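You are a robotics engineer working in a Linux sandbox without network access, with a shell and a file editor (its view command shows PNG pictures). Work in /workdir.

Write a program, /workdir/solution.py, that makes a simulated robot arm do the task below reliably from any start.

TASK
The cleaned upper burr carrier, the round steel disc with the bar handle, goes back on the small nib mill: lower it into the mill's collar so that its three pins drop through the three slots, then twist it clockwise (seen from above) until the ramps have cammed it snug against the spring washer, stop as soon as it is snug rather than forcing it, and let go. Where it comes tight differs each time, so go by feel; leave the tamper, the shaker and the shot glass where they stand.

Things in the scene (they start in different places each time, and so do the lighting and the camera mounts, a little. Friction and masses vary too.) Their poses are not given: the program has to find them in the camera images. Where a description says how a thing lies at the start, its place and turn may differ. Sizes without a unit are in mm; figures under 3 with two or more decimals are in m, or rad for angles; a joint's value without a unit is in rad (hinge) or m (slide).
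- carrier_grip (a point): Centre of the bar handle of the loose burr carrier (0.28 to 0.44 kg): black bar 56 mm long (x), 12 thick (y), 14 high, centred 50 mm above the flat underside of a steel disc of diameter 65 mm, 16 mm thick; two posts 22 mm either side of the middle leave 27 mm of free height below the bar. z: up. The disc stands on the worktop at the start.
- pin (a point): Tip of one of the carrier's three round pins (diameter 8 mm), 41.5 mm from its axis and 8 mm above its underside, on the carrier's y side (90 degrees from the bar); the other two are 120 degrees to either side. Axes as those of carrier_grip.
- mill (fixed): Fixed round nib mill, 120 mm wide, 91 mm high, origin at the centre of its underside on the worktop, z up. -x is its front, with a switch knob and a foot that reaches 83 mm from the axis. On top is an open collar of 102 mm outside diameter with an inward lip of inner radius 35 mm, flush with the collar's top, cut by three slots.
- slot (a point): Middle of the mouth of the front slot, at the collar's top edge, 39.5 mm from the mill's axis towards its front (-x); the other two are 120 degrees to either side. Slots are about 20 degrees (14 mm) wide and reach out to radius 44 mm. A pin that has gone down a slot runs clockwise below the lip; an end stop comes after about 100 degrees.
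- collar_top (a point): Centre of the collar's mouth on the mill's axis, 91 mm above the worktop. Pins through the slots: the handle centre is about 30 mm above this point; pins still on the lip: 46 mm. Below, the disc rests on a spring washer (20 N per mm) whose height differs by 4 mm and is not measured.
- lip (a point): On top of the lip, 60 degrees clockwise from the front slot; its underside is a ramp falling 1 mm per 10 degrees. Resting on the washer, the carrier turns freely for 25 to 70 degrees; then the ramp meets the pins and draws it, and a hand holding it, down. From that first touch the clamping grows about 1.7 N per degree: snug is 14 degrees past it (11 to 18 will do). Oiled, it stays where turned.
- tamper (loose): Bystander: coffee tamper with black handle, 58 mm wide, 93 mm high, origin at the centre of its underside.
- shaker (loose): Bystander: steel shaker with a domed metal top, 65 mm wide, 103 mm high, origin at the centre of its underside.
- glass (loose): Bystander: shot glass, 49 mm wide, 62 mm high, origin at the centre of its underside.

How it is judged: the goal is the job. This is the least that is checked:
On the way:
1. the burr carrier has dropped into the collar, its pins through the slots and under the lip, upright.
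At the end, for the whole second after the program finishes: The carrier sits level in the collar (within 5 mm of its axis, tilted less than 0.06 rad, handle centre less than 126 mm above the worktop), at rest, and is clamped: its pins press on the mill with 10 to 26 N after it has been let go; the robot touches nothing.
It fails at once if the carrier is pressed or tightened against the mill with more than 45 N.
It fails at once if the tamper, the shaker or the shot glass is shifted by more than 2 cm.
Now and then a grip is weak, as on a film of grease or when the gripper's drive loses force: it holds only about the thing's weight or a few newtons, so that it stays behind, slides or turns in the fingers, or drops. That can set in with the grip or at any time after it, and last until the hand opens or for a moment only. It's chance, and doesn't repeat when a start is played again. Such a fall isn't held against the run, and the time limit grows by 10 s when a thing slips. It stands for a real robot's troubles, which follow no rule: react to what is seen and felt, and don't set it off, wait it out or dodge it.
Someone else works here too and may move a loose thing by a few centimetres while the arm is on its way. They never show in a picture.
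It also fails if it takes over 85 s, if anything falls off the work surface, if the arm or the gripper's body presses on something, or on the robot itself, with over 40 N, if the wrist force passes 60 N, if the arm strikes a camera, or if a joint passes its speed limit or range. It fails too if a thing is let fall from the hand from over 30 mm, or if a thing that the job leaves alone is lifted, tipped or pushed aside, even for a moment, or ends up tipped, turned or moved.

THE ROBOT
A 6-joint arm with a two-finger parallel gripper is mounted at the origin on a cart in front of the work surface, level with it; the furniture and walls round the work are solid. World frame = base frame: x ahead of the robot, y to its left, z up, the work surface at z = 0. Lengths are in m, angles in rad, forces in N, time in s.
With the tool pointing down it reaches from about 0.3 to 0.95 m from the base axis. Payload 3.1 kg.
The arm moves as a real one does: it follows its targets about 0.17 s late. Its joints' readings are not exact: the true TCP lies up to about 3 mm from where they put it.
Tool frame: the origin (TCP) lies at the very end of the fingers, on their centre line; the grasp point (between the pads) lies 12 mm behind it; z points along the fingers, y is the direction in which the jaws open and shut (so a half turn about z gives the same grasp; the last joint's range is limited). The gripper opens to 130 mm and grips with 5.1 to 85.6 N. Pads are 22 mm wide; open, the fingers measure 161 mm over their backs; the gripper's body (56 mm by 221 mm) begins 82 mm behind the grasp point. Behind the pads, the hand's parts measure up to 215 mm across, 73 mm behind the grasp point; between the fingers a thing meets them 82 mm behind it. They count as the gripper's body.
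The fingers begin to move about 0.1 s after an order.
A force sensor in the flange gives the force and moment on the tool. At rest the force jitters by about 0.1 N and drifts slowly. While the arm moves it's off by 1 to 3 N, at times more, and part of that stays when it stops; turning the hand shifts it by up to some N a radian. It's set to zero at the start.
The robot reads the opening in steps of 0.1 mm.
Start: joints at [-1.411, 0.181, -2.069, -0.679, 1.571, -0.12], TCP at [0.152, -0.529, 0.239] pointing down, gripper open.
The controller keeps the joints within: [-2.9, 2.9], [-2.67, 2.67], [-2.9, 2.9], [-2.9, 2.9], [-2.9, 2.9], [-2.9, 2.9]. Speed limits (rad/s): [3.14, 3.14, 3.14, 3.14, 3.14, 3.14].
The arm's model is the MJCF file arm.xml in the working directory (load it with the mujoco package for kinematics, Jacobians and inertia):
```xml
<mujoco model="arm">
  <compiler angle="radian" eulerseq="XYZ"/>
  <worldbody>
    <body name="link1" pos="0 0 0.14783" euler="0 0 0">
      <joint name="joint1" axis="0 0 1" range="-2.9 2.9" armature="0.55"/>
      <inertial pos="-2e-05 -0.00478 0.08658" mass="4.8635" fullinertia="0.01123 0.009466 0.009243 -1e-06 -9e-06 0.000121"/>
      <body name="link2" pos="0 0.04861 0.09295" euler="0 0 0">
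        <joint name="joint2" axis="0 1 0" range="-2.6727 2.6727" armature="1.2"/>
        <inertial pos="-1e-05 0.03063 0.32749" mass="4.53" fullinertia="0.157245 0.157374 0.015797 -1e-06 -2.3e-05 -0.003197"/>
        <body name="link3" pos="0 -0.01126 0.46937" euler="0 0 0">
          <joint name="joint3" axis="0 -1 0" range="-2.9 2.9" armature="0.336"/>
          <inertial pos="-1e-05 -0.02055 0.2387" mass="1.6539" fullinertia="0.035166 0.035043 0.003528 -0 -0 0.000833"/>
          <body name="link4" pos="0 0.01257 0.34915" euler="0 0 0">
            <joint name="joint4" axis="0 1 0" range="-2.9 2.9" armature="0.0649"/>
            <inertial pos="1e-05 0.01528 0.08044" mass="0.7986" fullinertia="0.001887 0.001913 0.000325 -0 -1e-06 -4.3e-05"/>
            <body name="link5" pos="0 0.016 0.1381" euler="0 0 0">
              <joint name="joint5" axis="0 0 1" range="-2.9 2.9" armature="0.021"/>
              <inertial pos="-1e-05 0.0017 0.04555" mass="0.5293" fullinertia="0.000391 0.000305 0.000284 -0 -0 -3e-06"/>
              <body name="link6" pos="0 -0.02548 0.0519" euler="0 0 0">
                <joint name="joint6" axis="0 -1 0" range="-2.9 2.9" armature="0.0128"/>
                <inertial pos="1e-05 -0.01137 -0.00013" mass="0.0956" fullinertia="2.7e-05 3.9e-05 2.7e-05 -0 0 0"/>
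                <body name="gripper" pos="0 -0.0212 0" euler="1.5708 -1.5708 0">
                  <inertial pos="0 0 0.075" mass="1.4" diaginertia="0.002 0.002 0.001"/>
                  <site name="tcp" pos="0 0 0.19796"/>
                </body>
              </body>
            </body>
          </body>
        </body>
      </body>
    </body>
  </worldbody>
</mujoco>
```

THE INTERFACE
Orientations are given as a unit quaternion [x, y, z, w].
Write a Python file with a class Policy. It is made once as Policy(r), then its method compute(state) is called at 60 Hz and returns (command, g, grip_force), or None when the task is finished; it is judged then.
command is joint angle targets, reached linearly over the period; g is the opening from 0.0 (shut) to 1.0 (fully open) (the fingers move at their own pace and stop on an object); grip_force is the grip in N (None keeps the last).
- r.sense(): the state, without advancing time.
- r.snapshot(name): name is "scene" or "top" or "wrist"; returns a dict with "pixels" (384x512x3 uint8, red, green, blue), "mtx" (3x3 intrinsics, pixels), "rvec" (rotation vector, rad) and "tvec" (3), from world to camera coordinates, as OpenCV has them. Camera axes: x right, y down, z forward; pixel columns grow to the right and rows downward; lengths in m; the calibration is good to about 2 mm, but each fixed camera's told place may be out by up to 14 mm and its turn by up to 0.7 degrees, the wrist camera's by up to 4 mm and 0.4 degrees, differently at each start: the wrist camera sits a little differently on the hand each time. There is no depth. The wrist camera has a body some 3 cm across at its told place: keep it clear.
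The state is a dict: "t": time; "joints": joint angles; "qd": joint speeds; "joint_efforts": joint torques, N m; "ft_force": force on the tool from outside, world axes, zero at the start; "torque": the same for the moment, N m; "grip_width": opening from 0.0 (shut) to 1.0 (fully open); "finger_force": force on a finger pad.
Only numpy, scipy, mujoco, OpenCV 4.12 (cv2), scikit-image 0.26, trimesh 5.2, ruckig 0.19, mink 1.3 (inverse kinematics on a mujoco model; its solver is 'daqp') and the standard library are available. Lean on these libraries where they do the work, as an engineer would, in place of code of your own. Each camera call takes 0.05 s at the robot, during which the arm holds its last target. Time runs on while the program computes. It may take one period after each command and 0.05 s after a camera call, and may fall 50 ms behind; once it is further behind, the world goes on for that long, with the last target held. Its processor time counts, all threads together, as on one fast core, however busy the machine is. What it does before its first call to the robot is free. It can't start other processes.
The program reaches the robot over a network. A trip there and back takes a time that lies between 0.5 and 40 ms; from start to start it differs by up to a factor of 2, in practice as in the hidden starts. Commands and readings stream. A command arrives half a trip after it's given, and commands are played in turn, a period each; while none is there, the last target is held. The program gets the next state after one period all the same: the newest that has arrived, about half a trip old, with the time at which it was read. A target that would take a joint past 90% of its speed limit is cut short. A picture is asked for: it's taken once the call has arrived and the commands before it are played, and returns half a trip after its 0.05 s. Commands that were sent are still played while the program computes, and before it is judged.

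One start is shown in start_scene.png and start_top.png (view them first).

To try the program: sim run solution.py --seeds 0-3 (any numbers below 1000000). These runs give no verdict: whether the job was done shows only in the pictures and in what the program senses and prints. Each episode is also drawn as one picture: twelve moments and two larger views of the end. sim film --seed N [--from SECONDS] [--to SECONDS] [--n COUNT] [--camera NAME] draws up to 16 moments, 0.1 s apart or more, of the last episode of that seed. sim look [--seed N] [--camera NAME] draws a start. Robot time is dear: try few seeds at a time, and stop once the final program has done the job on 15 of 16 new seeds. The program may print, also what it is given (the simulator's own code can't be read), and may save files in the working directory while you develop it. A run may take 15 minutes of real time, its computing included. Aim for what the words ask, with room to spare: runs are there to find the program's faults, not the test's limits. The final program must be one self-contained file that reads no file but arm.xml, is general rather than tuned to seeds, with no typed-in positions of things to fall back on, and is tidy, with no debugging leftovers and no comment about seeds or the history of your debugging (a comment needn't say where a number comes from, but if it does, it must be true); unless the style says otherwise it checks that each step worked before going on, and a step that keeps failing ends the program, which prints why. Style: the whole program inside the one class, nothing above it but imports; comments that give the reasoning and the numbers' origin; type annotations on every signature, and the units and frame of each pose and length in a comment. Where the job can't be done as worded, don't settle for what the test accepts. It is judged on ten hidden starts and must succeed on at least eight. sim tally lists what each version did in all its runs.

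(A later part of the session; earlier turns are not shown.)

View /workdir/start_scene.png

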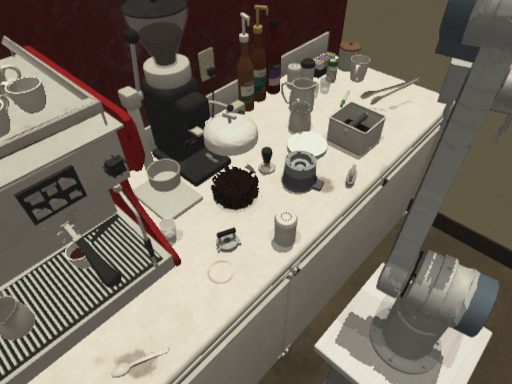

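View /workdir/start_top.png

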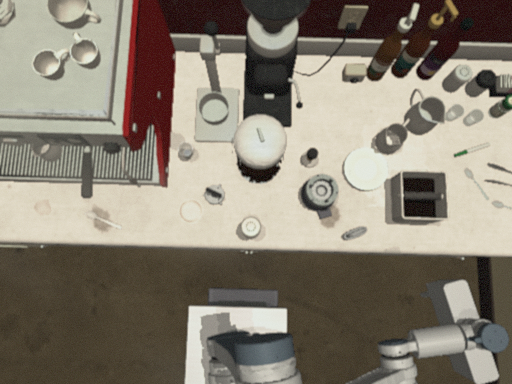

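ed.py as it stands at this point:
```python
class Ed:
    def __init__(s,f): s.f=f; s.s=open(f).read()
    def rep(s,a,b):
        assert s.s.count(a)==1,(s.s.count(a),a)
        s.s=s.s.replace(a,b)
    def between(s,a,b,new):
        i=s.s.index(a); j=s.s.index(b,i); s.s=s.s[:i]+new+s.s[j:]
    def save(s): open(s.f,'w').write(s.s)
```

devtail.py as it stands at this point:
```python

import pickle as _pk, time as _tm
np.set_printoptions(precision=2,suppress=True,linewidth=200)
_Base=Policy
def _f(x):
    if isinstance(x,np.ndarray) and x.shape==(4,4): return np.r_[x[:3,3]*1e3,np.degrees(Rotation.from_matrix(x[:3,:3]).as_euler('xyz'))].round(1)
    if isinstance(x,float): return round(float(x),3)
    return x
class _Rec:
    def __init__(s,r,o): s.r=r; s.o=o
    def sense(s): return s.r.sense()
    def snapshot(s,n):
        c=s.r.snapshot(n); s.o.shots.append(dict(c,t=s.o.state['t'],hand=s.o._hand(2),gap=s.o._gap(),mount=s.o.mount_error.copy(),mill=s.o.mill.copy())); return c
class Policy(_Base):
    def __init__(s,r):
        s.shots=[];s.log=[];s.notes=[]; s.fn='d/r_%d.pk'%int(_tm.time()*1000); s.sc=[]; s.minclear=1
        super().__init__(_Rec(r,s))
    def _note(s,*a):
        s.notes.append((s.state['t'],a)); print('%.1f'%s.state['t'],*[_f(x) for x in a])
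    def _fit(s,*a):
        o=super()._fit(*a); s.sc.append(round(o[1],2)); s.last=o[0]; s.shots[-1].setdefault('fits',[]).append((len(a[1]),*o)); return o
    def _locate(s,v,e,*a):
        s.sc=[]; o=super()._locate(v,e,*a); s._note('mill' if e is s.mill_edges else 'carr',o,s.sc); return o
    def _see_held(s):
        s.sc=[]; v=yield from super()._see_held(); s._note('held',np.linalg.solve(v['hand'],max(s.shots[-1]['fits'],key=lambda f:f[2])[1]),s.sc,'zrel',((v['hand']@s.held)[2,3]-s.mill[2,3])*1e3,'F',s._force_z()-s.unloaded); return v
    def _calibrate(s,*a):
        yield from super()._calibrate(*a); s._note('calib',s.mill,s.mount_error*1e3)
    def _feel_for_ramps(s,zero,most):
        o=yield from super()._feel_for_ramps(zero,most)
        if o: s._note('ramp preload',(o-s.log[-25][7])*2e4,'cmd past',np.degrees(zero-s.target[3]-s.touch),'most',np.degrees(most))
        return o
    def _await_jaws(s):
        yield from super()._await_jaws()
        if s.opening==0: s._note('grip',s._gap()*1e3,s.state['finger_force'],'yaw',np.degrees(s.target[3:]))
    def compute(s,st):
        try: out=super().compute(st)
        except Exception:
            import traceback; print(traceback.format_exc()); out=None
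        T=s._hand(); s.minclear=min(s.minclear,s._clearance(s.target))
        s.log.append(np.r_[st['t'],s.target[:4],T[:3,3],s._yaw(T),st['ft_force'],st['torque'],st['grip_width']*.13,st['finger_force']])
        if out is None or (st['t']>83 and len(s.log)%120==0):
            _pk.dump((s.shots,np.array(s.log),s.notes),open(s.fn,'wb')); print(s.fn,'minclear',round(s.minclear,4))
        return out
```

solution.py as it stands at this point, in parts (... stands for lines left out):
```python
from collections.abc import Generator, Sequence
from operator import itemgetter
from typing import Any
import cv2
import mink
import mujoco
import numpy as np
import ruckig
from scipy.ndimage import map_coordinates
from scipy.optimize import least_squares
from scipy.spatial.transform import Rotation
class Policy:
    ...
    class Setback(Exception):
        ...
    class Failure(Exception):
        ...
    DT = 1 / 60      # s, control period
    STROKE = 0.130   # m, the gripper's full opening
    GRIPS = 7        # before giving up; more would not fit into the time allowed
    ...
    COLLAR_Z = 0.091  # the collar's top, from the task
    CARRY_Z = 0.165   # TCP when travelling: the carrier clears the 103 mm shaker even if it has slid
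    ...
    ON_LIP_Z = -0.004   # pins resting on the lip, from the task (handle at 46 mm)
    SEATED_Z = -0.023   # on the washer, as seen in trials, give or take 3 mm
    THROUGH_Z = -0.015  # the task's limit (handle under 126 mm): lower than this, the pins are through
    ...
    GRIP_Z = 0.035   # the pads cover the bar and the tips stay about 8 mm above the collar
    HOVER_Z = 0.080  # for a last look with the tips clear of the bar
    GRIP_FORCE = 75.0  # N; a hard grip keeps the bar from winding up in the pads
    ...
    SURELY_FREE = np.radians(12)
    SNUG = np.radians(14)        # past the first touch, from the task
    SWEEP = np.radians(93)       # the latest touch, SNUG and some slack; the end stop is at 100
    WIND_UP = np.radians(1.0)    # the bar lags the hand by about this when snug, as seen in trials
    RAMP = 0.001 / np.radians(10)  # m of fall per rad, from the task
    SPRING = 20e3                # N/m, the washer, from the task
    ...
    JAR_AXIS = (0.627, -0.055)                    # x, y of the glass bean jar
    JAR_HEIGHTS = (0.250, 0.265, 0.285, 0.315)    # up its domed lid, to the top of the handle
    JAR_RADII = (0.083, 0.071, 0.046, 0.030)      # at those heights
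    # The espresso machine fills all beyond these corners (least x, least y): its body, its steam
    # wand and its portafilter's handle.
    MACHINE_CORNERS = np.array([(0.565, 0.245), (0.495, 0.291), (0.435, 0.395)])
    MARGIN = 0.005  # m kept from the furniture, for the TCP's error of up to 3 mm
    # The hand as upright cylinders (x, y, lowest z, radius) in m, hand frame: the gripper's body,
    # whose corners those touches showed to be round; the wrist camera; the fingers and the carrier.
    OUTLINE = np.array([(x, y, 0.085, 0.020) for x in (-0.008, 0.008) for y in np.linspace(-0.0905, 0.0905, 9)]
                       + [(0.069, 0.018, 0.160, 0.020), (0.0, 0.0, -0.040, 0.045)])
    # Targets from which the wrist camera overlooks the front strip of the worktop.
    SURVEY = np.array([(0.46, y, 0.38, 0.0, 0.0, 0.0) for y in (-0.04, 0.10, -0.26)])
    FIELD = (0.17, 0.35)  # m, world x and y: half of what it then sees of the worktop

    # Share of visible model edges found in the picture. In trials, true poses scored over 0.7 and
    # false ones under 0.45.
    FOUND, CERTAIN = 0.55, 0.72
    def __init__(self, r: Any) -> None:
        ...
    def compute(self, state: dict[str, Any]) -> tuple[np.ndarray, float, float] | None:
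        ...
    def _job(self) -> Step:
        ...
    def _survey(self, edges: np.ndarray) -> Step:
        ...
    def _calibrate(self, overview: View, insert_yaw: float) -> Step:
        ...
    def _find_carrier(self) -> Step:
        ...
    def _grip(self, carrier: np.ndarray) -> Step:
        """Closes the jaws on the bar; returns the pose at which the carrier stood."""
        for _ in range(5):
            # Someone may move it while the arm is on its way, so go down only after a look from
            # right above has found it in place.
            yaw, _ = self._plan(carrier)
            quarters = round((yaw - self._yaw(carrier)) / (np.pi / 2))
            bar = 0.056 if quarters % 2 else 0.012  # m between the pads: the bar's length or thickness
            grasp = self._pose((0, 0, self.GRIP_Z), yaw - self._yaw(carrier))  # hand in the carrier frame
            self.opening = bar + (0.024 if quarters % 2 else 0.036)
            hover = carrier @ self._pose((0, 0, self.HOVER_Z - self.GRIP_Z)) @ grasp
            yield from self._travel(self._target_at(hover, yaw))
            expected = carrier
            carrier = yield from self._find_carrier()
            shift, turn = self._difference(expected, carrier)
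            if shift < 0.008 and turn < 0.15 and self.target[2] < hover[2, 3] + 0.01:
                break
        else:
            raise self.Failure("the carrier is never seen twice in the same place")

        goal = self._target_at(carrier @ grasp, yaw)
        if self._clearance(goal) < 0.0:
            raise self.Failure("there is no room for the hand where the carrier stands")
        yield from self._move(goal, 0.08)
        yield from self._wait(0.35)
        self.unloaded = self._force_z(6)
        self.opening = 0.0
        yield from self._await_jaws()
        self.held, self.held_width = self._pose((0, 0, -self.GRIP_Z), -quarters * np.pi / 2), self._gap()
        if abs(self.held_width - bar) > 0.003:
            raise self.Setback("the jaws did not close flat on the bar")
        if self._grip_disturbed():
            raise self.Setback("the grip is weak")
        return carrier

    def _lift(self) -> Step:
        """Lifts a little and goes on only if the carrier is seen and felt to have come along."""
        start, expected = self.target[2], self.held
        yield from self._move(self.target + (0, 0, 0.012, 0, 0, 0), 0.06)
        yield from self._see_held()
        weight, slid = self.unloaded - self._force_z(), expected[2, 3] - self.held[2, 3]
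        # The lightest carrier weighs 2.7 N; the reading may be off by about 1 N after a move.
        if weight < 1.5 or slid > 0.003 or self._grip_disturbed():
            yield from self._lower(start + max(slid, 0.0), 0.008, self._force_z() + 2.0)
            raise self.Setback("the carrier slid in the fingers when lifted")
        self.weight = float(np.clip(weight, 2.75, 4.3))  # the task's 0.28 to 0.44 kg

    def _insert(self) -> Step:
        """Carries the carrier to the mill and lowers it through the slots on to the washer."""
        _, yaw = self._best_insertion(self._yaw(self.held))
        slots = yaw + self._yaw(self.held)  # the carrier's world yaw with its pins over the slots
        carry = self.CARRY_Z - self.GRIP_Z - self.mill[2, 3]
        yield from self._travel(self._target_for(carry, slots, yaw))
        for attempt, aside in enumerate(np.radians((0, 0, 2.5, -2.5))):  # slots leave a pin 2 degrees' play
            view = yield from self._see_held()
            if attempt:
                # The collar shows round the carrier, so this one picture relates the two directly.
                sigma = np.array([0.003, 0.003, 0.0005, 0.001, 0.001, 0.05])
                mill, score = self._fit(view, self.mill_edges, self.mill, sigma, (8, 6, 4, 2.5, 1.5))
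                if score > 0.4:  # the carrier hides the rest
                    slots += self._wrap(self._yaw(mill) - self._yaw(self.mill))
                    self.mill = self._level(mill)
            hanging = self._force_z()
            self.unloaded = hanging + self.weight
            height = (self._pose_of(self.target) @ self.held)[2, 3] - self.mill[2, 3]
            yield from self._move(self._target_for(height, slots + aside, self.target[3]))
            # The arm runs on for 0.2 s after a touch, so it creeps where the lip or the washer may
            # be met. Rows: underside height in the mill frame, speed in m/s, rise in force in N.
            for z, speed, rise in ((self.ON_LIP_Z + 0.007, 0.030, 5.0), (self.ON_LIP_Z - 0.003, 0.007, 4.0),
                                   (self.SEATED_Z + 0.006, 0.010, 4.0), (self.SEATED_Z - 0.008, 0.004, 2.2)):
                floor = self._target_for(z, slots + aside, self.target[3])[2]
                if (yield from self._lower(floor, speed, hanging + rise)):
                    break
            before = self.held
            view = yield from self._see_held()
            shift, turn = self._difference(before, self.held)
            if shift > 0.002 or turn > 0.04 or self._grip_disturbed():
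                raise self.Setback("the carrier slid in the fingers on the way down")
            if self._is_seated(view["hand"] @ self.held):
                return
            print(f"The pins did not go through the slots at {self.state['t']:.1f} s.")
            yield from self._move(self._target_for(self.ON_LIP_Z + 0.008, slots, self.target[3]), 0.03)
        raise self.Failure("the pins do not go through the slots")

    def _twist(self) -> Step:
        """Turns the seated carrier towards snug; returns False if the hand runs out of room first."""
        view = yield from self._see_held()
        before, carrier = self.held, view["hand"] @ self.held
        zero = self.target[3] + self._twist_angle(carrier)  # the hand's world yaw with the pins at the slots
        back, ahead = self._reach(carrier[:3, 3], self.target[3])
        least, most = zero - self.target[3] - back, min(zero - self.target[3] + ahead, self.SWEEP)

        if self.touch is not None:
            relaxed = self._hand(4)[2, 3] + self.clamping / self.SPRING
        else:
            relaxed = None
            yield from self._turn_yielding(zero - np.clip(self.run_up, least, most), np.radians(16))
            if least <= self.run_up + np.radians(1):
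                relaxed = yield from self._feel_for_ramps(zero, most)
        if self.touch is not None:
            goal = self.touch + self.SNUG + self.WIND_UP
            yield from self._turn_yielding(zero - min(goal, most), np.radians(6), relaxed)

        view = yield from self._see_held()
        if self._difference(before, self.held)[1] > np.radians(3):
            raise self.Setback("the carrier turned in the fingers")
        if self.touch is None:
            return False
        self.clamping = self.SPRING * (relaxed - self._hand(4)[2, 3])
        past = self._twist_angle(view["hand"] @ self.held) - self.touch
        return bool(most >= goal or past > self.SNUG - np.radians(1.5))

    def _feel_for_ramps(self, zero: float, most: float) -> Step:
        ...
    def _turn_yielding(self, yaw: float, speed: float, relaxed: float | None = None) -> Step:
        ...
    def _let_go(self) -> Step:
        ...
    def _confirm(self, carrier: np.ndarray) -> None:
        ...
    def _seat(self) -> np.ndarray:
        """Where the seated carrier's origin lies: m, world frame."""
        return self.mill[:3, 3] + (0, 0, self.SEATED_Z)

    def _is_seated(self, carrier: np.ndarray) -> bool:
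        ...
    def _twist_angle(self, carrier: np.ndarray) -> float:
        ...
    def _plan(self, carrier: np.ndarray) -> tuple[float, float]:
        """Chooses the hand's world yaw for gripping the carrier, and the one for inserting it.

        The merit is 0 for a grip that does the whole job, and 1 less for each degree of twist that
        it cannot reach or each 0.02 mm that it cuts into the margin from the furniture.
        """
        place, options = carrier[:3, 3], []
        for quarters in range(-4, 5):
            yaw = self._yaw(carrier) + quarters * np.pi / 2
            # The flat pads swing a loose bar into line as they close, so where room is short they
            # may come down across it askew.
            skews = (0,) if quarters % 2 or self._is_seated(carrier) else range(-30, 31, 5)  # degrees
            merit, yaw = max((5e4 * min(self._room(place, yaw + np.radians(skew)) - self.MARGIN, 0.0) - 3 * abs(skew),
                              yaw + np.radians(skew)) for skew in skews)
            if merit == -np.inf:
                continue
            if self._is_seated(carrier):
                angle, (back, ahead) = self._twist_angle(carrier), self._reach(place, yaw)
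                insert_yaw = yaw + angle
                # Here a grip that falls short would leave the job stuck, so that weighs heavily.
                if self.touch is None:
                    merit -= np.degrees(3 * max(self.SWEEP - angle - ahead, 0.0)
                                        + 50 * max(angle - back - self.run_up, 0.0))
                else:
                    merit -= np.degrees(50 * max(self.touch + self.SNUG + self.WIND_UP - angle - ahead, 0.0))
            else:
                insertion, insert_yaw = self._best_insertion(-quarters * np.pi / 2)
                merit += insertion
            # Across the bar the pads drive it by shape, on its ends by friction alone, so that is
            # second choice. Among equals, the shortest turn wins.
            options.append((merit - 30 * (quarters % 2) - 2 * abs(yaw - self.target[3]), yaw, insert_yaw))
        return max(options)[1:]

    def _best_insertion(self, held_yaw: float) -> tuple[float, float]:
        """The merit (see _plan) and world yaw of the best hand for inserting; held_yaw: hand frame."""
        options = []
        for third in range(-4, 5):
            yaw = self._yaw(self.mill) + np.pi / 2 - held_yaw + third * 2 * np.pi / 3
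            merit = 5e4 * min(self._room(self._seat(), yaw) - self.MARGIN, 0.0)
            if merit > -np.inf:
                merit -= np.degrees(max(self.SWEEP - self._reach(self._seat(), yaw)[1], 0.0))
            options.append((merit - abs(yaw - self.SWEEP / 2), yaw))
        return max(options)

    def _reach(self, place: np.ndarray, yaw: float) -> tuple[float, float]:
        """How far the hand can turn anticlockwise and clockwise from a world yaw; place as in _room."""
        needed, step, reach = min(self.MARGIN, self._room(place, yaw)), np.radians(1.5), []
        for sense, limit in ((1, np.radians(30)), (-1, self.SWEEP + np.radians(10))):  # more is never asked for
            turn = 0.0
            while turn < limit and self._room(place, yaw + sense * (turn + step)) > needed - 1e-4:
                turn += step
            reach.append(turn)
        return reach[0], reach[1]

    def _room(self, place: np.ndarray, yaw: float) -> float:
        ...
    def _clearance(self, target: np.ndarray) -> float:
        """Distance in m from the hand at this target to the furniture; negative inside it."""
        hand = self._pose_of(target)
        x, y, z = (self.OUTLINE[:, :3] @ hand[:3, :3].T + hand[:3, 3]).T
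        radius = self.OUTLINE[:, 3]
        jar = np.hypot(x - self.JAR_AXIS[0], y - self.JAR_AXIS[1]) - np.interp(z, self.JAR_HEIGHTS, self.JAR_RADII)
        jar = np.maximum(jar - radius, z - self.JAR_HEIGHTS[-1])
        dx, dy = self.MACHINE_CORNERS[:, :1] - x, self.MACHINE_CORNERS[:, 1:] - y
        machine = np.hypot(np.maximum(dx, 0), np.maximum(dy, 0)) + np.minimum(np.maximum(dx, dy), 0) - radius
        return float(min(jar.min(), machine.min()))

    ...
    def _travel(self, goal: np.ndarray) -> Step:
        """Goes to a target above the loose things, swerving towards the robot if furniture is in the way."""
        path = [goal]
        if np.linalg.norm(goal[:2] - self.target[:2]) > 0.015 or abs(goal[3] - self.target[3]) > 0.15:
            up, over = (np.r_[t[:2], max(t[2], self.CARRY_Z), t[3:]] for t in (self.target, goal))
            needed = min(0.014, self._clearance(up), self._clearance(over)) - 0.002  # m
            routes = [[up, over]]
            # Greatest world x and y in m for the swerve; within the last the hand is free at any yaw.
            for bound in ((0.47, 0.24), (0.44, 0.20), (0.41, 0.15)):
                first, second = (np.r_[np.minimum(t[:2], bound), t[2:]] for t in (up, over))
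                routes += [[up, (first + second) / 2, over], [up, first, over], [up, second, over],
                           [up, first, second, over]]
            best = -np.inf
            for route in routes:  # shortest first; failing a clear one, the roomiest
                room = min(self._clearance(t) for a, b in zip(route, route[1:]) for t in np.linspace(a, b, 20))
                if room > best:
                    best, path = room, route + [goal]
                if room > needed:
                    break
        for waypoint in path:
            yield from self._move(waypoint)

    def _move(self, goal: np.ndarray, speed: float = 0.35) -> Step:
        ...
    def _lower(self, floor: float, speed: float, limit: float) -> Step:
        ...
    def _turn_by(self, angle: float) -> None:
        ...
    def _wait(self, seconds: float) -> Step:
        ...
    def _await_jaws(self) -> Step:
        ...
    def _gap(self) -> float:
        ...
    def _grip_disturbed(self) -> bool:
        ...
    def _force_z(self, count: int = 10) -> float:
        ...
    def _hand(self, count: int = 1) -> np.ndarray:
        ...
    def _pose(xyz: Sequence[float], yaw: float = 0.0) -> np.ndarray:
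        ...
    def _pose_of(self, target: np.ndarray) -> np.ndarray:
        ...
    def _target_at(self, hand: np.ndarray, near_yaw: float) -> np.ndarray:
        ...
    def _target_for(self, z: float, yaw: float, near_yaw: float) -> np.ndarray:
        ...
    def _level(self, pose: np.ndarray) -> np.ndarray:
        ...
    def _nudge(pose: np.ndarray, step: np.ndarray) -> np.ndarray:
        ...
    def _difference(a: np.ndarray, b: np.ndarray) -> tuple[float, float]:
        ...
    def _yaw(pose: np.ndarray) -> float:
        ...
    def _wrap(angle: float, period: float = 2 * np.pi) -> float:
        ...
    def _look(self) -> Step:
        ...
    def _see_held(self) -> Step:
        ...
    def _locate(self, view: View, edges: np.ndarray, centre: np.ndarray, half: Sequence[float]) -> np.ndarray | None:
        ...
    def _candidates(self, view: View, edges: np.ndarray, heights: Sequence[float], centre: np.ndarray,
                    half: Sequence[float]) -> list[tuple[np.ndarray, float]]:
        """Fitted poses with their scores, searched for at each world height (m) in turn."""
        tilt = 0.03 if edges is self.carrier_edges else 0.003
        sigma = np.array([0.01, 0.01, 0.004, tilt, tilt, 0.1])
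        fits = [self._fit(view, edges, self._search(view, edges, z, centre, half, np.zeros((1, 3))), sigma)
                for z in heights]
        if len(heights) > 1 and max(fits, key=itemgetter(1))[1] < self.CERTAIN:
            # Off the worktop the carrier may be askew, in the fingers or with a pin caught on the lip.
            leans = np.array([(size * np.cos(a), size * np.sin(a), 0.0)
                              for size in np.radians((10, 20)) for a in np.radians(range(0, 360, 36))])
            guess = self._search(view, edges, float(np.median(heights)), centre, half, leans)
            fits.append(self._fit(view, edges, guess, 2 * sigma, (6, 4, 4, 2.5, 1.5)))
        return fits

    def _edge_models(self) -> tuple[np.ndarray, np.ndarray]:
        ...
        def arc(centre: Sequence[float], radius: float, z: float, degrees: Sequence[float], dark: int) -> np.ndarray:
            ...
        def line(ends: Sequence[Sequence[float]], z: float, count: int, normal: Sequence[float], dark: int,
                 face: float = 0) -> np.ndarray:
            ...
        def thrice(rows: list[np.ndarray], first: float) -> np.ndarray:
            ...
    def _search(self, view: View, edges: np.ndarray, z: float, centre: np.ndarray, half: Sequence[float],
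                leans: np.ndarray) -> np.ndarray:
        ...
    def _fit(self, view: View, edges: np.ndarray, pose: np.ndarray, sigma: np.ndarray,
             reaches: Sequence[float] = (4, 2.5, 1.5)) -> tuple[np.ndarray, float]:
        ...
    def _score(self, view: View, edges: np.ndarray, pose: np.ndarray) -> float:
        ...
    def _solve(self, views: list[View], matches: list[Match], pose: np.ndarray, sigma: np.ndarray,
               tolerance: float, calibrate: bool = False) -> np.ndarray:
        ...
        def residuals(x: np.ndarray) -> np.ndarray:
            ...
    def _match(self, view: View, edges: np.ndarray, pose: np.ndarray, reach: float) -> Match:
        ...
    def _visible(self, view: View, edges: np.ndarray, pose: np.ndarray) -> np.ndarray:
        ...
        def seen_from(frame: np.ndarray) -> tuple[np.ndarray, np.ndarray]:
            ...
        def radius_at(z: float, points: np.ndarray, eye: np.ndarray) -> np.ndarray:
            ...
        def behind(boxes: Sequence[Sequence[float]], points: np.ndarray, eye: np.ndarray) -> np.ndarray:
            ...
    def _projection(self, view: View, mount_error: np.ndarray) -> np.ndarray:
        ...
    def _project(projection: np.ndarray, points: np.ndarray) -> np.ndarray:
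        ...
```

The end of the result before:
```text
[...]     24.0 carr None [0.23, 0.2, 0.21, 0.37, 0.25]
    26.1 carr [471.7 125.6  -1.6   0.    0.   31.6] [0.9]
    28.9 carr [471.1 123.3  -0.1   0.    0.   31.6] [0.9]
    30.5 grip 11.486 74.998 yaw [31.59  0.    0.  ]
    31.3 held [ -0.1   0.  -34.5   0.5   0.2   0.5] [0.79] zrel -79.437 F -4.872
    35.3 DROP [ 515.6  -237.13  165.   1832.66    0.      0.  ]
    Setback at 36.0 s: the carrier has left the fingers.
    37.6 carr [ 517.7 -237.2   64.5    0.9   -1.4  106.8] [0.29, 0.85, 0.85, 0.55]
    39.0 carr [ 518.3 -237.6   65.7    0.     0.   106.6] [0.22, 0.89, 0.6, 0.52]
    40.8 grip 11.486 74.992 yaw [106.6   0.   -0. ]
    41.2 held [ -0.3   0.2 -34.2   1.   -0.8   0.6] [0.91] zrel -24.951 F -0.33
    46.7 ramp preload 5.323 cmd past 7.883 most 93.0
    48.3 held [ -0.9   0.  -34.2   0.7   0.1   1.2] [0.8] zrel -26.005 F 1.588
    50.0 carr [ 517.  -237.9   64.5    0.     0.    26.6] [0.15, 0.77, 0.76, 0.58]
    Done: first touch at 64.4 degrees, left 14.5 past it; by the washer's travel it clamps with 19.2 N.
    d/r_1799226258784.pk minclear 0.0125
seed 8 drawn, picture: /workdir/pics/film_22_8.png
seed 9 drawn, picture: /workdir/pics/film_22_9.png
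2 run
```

```bash
cd /workdir; cat > inj3.py <<'E'
_Dev=Policy
class Policy(_Dev):
    n=0
    def _insert(s):
        s.n+=1
        if s.n<=2:
            _,yaw=s._best_insertion(s._yaw(s.held)); t=s._target_for(.039,yaw+s._yaw(s.held),yaw)
            t+= (0.002,0.002,0,-np.radians(25),0,0) if s.n==1 else (-.009,.004,0,-np.radians(5),0,0)
            yield from s._travel(t); yield from s._wait(.4); s._note('DROP')
            s.opening=s.held_width+.01; yield from s._wait(.4); s.opening=0; yield from s._wait(.4)
            yield from s._see_held()
        yield from super()._insert()
E
cat solution.py devtail.py inj3.py > dev.py; sim run dev.py --seeds 10-11
```

```text
seed 10: ran (42.68 s, 1.76 s of it while the program computed)
  peaks (forces smoothed over 0.04 s; joint_speed as a share of its limit): {'wrist_N': 4.87, 'joint_speed': 0.58}
  printed:
    2.3 mill [443.6 187.3  89.7   0.    0.  -20.3] [0.85]
    2.3 carr [ 490.9 -279.9  -10.4    0.     0.   -36.8] [0.91]
    5.6 mill [451.  180.2  89.6   0.    0.  -20.5] [0.91]
    7.6 mill [447.8 185.9  89.6   0.    0.  -20.6] [0.89]
    7.6 calib [446.6 181.5  90.8   0.    0.  -20.5] [ 1.93 -1.88 -0.96  1.36  6.93  0.59 -2.29]
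    7.6 carr [ 494.3 -285.7   -6.9    0.     0.   -36.7] [0.91]
    11.6 carr [ 495.9 -279.5   -2.4    0.     0.   -37.4] [0.84]
    13.2 grip 11.359 74.991 yaw [-37.35  -0.    -0.  ]
    14.0 held [  0.6  -0.  -32.6  -0.3   0.1   0.1] [0.81] zrel -79.23 F -3.999
    18.0 DROP
    Setback at 19.2 s: the carrier has left the fingers.
    20.9 carr [445.4 179.9  82.4   0.    0.   45.4] [0.27, 0.78, 0.8, 0.77]
    22.2 carr [445.3 179.7  82.9   0.    0.   45.3] [0.25, 0.79, 0.79, 0.81]
    24.0 grip 11.359 74.99 yaw [45.31  0.    0.  ]
    24.8 held [  0.3   0.2 -32.5  -0.    0.5   0.2] [0.91] zrel 6.323 F -3.904
    26.9 DROP
    Setback at 28.1 s: the carrier has left the fingers.
    29.7 carr [445.1 179.9  63.8   0.    0.   70.8] [0.25, 0.83, 0.83, 0.43]
    31.1 carr [445.3 180.8  66.6   0.    0.   70.7] [0.23, 0.9, 0.92, 0.49]
    32.8 grip 11.359 74.994 yaw [70.74  0.    0.  ]
    33.2 held [  0.1   0.3 -33.6   0.2   0.2   0.2] [0.88] zrel -22.744 F 0.534
    37.8 ramp preload 4.137 cmd past 7.345 most 93.0
    39.5 held [  0.    0.2 -34.   -0.    0.3   0.8] [0.97] zrel -24.121 F 2.818
    41.1 carr [444.9 181.2  65.6   0.    0.    2.5] [0.17, 0.88, 0.51, 0.34]
    Done: first touch at 53.0 degrees, left 14.0 past it; by the washer's travel it clamps with 21.0 N.
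    d/r_1799226420735.pk minclear 0.0138
seed 11: ran (37.83 s, 3.85 s of it while the program computed)
  peaks (forces smoothed over 0.04 s; joint_speed as a share of its limit): {'wrist_N': 18.4, 'joint_speed': 0.62}
  printed:
    2.3 mill [513.9 100.1  88.    0.    0.  -27.6] [0.87]
    2.3 carr [ 524.4 -206.6   -1.4    0.     0.   124. ] [0.87]
    5.4 mill [518.8 105.5  90.4   0.    0.  -27.7] [0.86]
    7.4 mill [514.4 102.6  90.5   0.    0.  -27.8] [0.92]
    7.4 calib [518.  101.8  91.    0.    0.  -27.6] [-0.01 -2.59 -0.69  2.77 -3.73 -2.94 -3.12]
    7.4 carr [ 529.4 -204.3   -0.7    0.     0.   124.1] [0.87]
    10.8 carr [ 531.  -202.3   -0.8    0.     0.   124.5] [0.89]
    12.4 grip 55.007 75.001 yaw [34.55  0.    0.  ]
    13.2 held [  0.4   0.3 -33.2   0.1  -0.8  89.7] [0.88] zrel -78.45 F -4.549
    16.8 DROP
    Setback at 18.0 s: the carrier has left the fingers.
    19.7 carr [518.7 103.5  83.8   0.    0.   37.1] [0.36, 0.84, 0.84, 0.84]
    21.0 carr [518.9 103.6  84.4   0.    0.   37.1] [0.25, 0.81, 0.82, 0.82]
    22.7 grip 55.007 75.0 yaw [-52.95   0.     0.  ]
    23.5 held [ -0.4   0.4 -33.2  -0.1  -0.9  89.9] [0.9] zrel 6.831 F -4.606
    25.5 DROP
    Setback at 26.7 s: the carrier has left the fingers.
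    28.4 carr None [0.3, 0.42, 0.37, 0.39, 0.43]
    30.0 carr None [0.37, 0.28, 0.38, 0.33, 0.43]
    32.1 carr [508.1 103.9  77.   23.   19.1  53.2] [0.33, 0.34, 0.3, 0.29, 0.87]
    35.9 carr [506.1 103.9  78.4  21.6  16.1  51.4] [0.36, 0.39, 0.27, 0.29, 0.7]
    Giving up: there is no room for the hand where the carrier stands.
    d/r_1799226420798.pk minclear -0.0066
seed 10 drawn, picture: /workdir/pics/film_24_10.png
seed 11 drawn, picture: /workdir/pics/film_24_11.png
2 run
```

```bash
cd /workdir; python ov.py -1,-4,-3,-2,-1
```

View /workdir/a.png

View /workdir/pics/film_24_11.png

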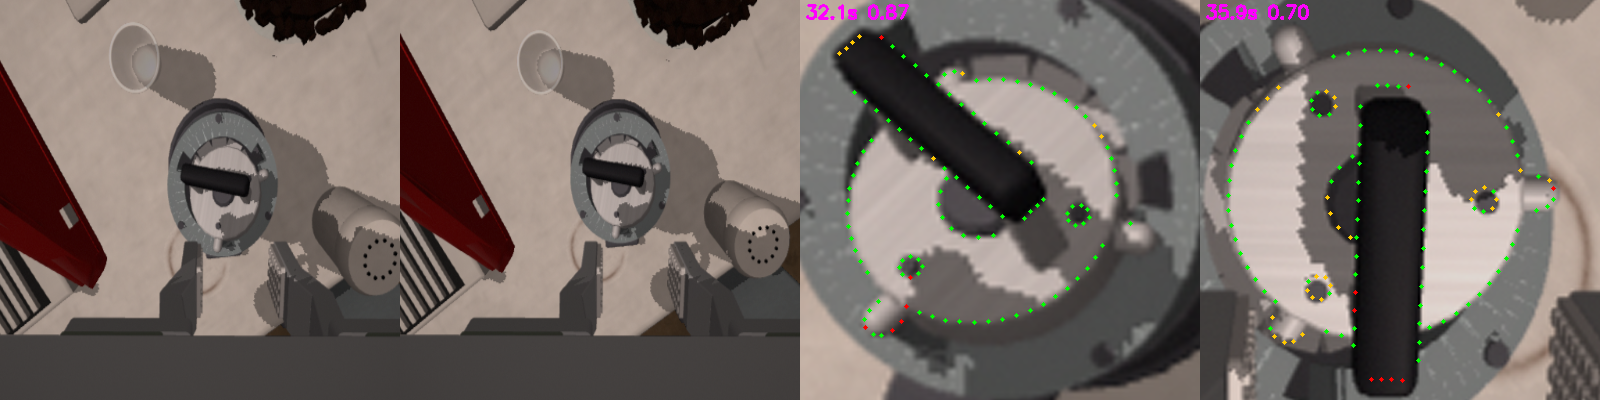

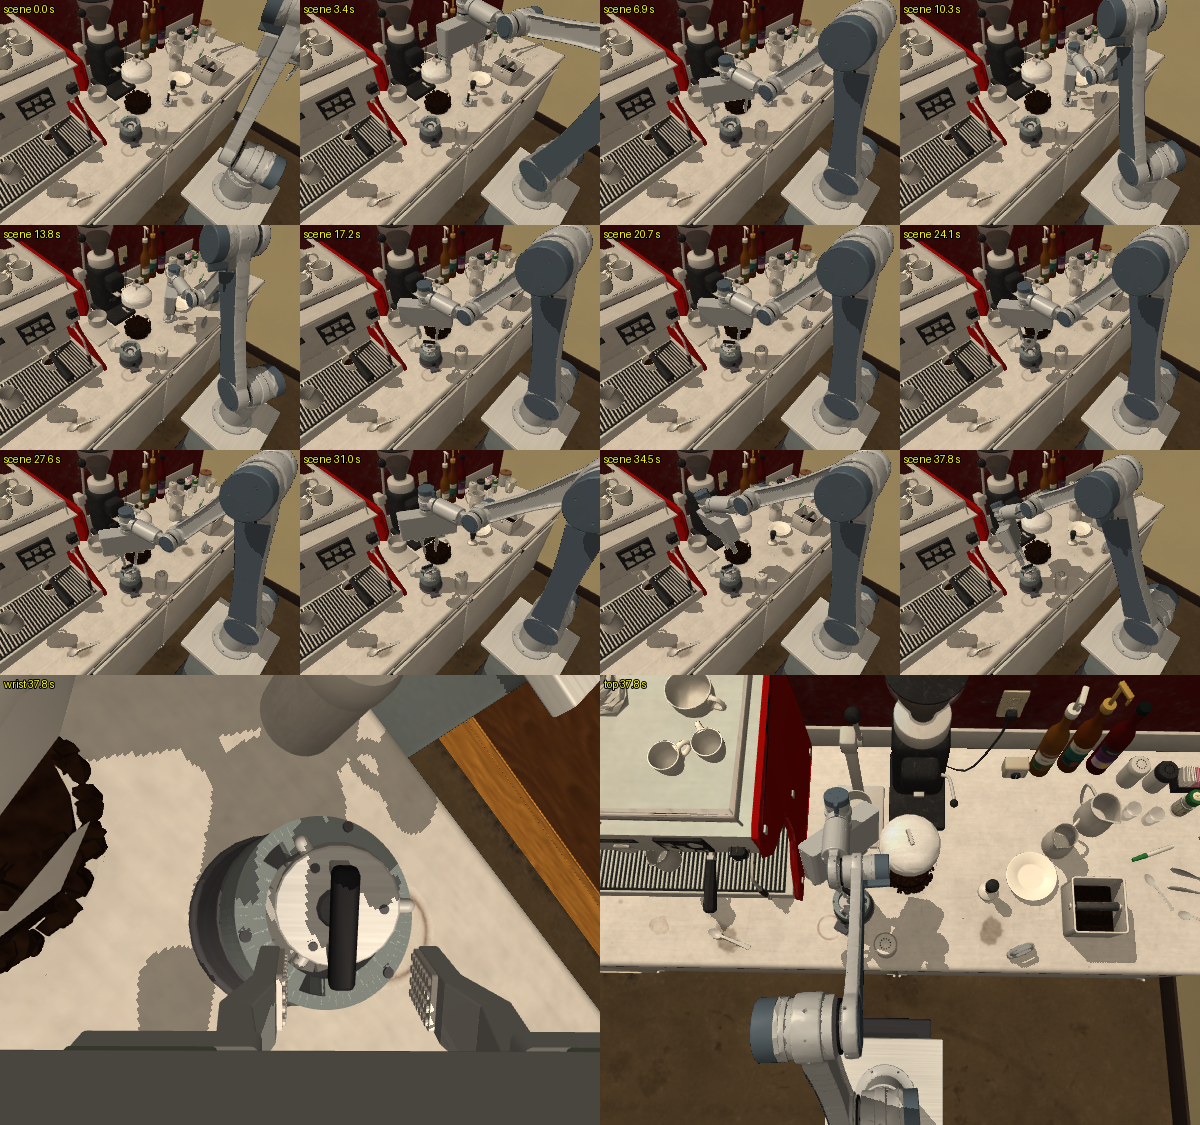

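```bash
cd /workdir; python - <<'E'
from ed import Ed
e=Ed('solution.py')
e.rep('''the wrist camera; the fingers and the carrier.''','''the wrist camera; the fingers and the
    # carrier; the arm's wrist.''')
e.rep("(0.0, 0.0, -0.040, 0.045)])","(0.0, 0.0, -0.040, 0.045), (0.0, 0.0, 0.200, 0.045)])")
e.rep('''        goal = self._target_at(carrier @ grasp, yaw)
        if self._clearance(goal) < 0.0:
            raise self.Failure("there is no room for the hand where the carrier stands")
        yield from self._move(goal, 0.08)
''','''        yield from self._move(self._target_at(carrier @ grasp, yaw), 0.08)
''')
e.rep('''            quarters = round((yaw''','''            if self._room(carrier, yaw) < -0.002:  # m; so much the outline errs on the safe side
                raise self.Failure("there is no room for the hand where the carrier stands")
            quarters = round((yaw''')
e.rep("slid > 0.003 or","slid > 0.005 or")
e.rep("the reading may be off by about 1 N after a move.","the reading may be off by about 1 N after a move,\n        # and the camera's depth by 2.5 mm.")
e.rep('''        _, yaw = self._best_insertion(self._yaw(self.held))
''','''        gripped = self.held
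        _, yaw = self._best_insertion(self._yaw(self.held))
''')
e.rep('''            before = self.held
            view = yield from self._see_held()
            shift, turn = self._difference(before, self.held)
            if shift > 0.002 or turn > 0.04 or self._grip_disturbed():
                raise self.Setback("the carrier slid in the fingers on the way down")
''','''            # The mill now bears the carrier, so this is the place to renew a grip that has given.
            view = yield from self._see_held()
            shift, turn = self._difference(gripped, self.held)
            if shift > 0.005 or turn > 0.05 or self._grip_disturbed():
                raise self.Setback("the grip gave way between the worktop and the mill")
''')
e.rep("self._reach(carrier[:3, 3], self.target[3])","self._reach(self._seat(), self.target[3])")
e.rep('''        return bool(most >= goal or past > self.SNUG - np.radians(1.5))
''','''        if most < goal and past < self.SNUG - np.radians(1.5):
            return False
        # A jolt taken for the first touch would leave only the hand holding the washer down.
        if self.clamping - (self._force_z() - self.unloaded) < 7.0:  # N; over 12 in trials
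            raise self.Setback("the pins are not clamping")
        return True
''')
e.rep('''        """Where the seated carrier's origin lies: m, world frame."""
        return self.mill[:3, 3] + (0, 0, self.SEATED_Z)''','''        """The pose of the seated carrier, but for its yaw."""
        return self._pose(self.mill[:3, 3] + (0, 0, self.SEATED_Z))''')
e.rep("        place, options = carrier[:3, 3], []\n","        options = []\n")
e.rep("self._room(place, yaw + np.radians(skew))","self._room(carrier, yaw + np.radians(skew))")
e.rep("self._twist_angle(carrier), self._reach(place, yaw)","self._twist_angle(carrier), self._reach(self._seat(), yaw)")
e.between("    def _reach(","        x, y, z = (self.OUTLINE",'''    def _reach(self, yaw: float) -> tuple[float, float]:
        """How far a hand on the seated carrier can turn anticlockwise and clockwise from a world yaw."""
        seat, step, reach = self._seat(), np.radians(1.5), []
        needed = min(self.MARGIN, self._room(seat, yaw)) - 1e-4
        for sense, limit in ((1, np.radians(30)), (-1, self.SWEEP + np.radians(10))):  # more is never asked for
            turn = 0.0
            while turn < limit and self._room(seat, yaw + sense * (turn + step)) > needed:
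                turn += step
            reach.append(turn)
        return reach[0], reach[1]

    def _room(self, carrier: np.ndarray, yaw: float) -> float:
        """The clearance in m of a hand at a world yaw that grips a carrier at this pose."""
        # Joint 6 = joint 1 - yaw must stay within 2.9; the arm's sideways offset puts joint 1 about
        # 0.13 rad short of the TCP's bearing.
        if abs(np.arctan2(carrier[1, 3], carrier[0, 3]) - 0.13 - yaw) > 2.75:
            return -np.inf
        return self._clearance(carrier @ self._pose((0, 0, self.GRIP_Z), yaw - self._yaw(carrier)))

    def _clearance(self, hand: np.ndarray) -> float:
        """Distance in m from the hand at this pose to the furniture; negative inside it."""
''')
e.s=e.s.replace("self._reach(self._seat(), ","self._reach(")
e.rep("needed = min(0.014, self._clearance(up), self._clearance(over)) - 0.002  # m","needed = min(0.014, *(self._clearance(self._pose_of(t)) for t in (up, over))) - 0.002  # m")
e.rep("room = min(self._clearance(t) for a, b in zip(route, route[1:]) for t in np.linspace(a, b, 20))","room = min(self._clearance(self._pose_of(t))\n                           for a, b in zip(route, route[1:]) for t in np.linspace(a, b, 20))")
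e.rep("for size in np.radians((10, 20))","for size in np.radians((10, 20, 30))")
e.save()
e=Ed('devtail.py'); e.rep("s._clearance(s.target)","s._clearance(s._pose_of(s.target))"); e.save()
E
cat > mom.py <<'E'
import pickle,glob,numpy as np
for f in sorted(glob.glob('d/r_*'))[4:]:
    S,L,N=pickle.load(open(f,'rb'))
    for k,(t,a) in enumerate(N):
        if a[0]=='ramp preload' and N[k+1][1][0]=='held':
            i=np.searchsorted(L[:,0],t); j=np.searchsorted(L[:,0],N[k+1][0]); b=np.median(L[i-38:i-20,14])
            print(f[-10:],'pre %.1f'%a[1],'Mend %.2f max %.2f'%(L[j-5,14]-b,L[i:j,14].max()-b),'Fz',(np.array([L[i:j,11].min(),L[i:j,11].max()])).round(1),'noise %.4f'%np.diff(L[i-60:i-20,14]).std(), 'peak3 %.3f'%(np.convolve(L[i-70:i-25,14],np.ones(3)/3,'valid').max()-b))
E
python mom.py; cat solution.py devtail.py inj3.py > dev.py; sim run dev.py --seeds 11
```

```text
4302098.pk pre 3.5 Mend 0.34 max 0.42 Fz [-3.3  6. ] noise 0.0103 peak3 0.009
4477463.pk pre 1.1 Mend 0.44 max 0.46 Fz [-2.4  3.5] noise 0.0249 peak3 0.041
4818530.pk pre 8.6 Mend 0.59 max 0.62 Fz [-2.1  7.9] noise 0.0109 peak3 0.012
4928917.pk pre 3.0 Mend 0.50 max 0.50 Fz [-1.5  2.9] noise 0.0108 peak3 0.006
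5092265.pk pre 2.9 Mend 0.13 max 0.13 Fz [1.2 2.6] noise 0.0108 peak3 0.013
5302198.pk pre 5.4 Mend 0.47 max 0.49 Fz [0.2 4.6] noise 0.0097 peak3 0.013
5302748.pk pre 5.5 Mend 0.43 max 0.43 Fz [1.3 4.8] noise 0.0089 peak3 0.028
6006809.pk pre -2.7 Mend 0.45 max 0.46 Fz [-3.   2.8] noise 0.0093 peak3 0.005
6090104.pk pre 5.3 Mend 0.46 max 0.47 Fz [0.3 5.4] noise 0.0104 peak3 0.005
6258784.pk pre 5.3 Mend 0.46 max 0.48 Fz [1.7 5. ] noise 0.0099 peak3 0.007
6258916.pk pre 4.9 Mend 0.30 max 0.37 Fz [-3.8  5.6] noise 0.0098 peak3 0.010
6420735.pk pre 4.1 Mend 0.38 max 0.40 Fz [-1.   3.3] noise 0.0102 peak3 0.019
seed 11: ran (69.95 s, 2.45 s of it while the program computed)
  peaks (forces smoothed over 0.04 s; joint_speed as a share of its limit): {'wrist_N': 14.6, 'joint_speed': 0.58}
  printed:
    2.3 mill [513.9 100.1  88.    0.    0.  -27.6] [0.87]
    2.3 carr [ 524.4 -206.6   -1.4    0.     0.   124. ] [0.87]
    4.9 mill [518.8 105.5  90.4   0.    0.  -27.6] [0.86]
    6.9 mill [514.3 102.6  90.5   0.    0.  -27.8] [0.91]
    6.9 calib [518.  101.9  91.    0.    0.  -27.5] [-0.03 -2.59 -0.71  2.75 -3.69 -2.93 -3.09]
    6.9 carr [ 529.4 -204.2   -0.7    0.     0.   124.1] [0.87]
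    10.3 carr [ 531.  -202.3   -0.7    0.     0.   124.6] [0.9]
    11.9 grip 55.007 75.0 yaw [34.59  0.   -0.  ]
    12.7 held [  0.1   0.1 -34.5   0.4  -0.1  90.1] [0.89] zrel -79.595 F -4.53
    Setback at 14.2 s: the carrier slid in the fingers when lifted.
    15.8 carr [ 531.1 -202.2   -0.5    0.     0.   124.7] [0.9]
    21.9 carr [ 530.9 -202.    -2.3    1.6   -0.2  124.9] [0.85]
    23.5 grip 55.007 74.999 yaw [-145.08   -1.62   -0.15]
    24.3 held [ -0.6   0.1 -35.   -0.4   0.4 -90.3] [0.93] zrel -81.651 F -4.555
    31.2 DROP
    Setback at 32.4 s: the carrier has left the fingers.
    34.1 carr [519.3 102.6  83.3   0.    0.   37.1] [0.33, 0.89, 0.92, 0.89]
    35.4 carr [519.6 102.7  83.6   0.    0.   36.9] [0.19, 0.6, 0.89, 0.88]
    37.1 grip 54.88 74.999 yaw [126.89  -0.    -0.  ]
    37.9 held [ -0.2   0.3 -33.5   0.6   0.7 -90.1] [0.97] zrel 5.713 F -4.518
    40.0 DROP
    Setback at 41.2 s: the carrier has left the fingers.
    42.8 carr [513.4 100.   84.3   9.9  19.1  51.3] [0.36, 0.4, 0.34, 0.42, 0.8]
    48.1 carr [512.9 101.   76.7  11.   18.2  51.6] [0.22, 0.35, 0.47, 0.35, 0.8]
    50.6 grip 11.231 74.975 yaw [-123.23  -17.22  -12.54]
    51.4 held [  -0.1   -0.7  -34.1    0.2    0.7 -179.6] [0.77] zrel -1.915 F -4.422
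    54.6 held [  0.5   0.1 -32.5  -0.1   0.8 179.4] [0.84] zrel 41.315 F -4.343
    60.8 held [ -0.   -0.1 -32.7  -0.1   0.1 179.8] [0.82] zrel -23.402 F -0.661
    61.2 held [ -0.   -0.1 -32.8  -0.1   0.1 179.8] [0.84] zrel -23.509 F -0.67
    65.3 ramp preload 4.529 cmd past 8.167 most 93.0
    66.8 held [   0.1   -0.1  -32.6   -0.1    0.5 -179.5] [0.96] zrel -24.572 F 4.836
    68.4 carr [516.9 102.2  66.3   0.    0.  122.9] [0.22, 0.87, 0.87, 0.54]
    Done: first touch at 45.6 degrees, left 13.9 past it; by the washer's travel it clamps with 20.1 N.
    d/r_1799226612799.pk minclear 0.0026
seed 11 drawn, picture: /workdir/pics/film_25_11.png
1 run
```

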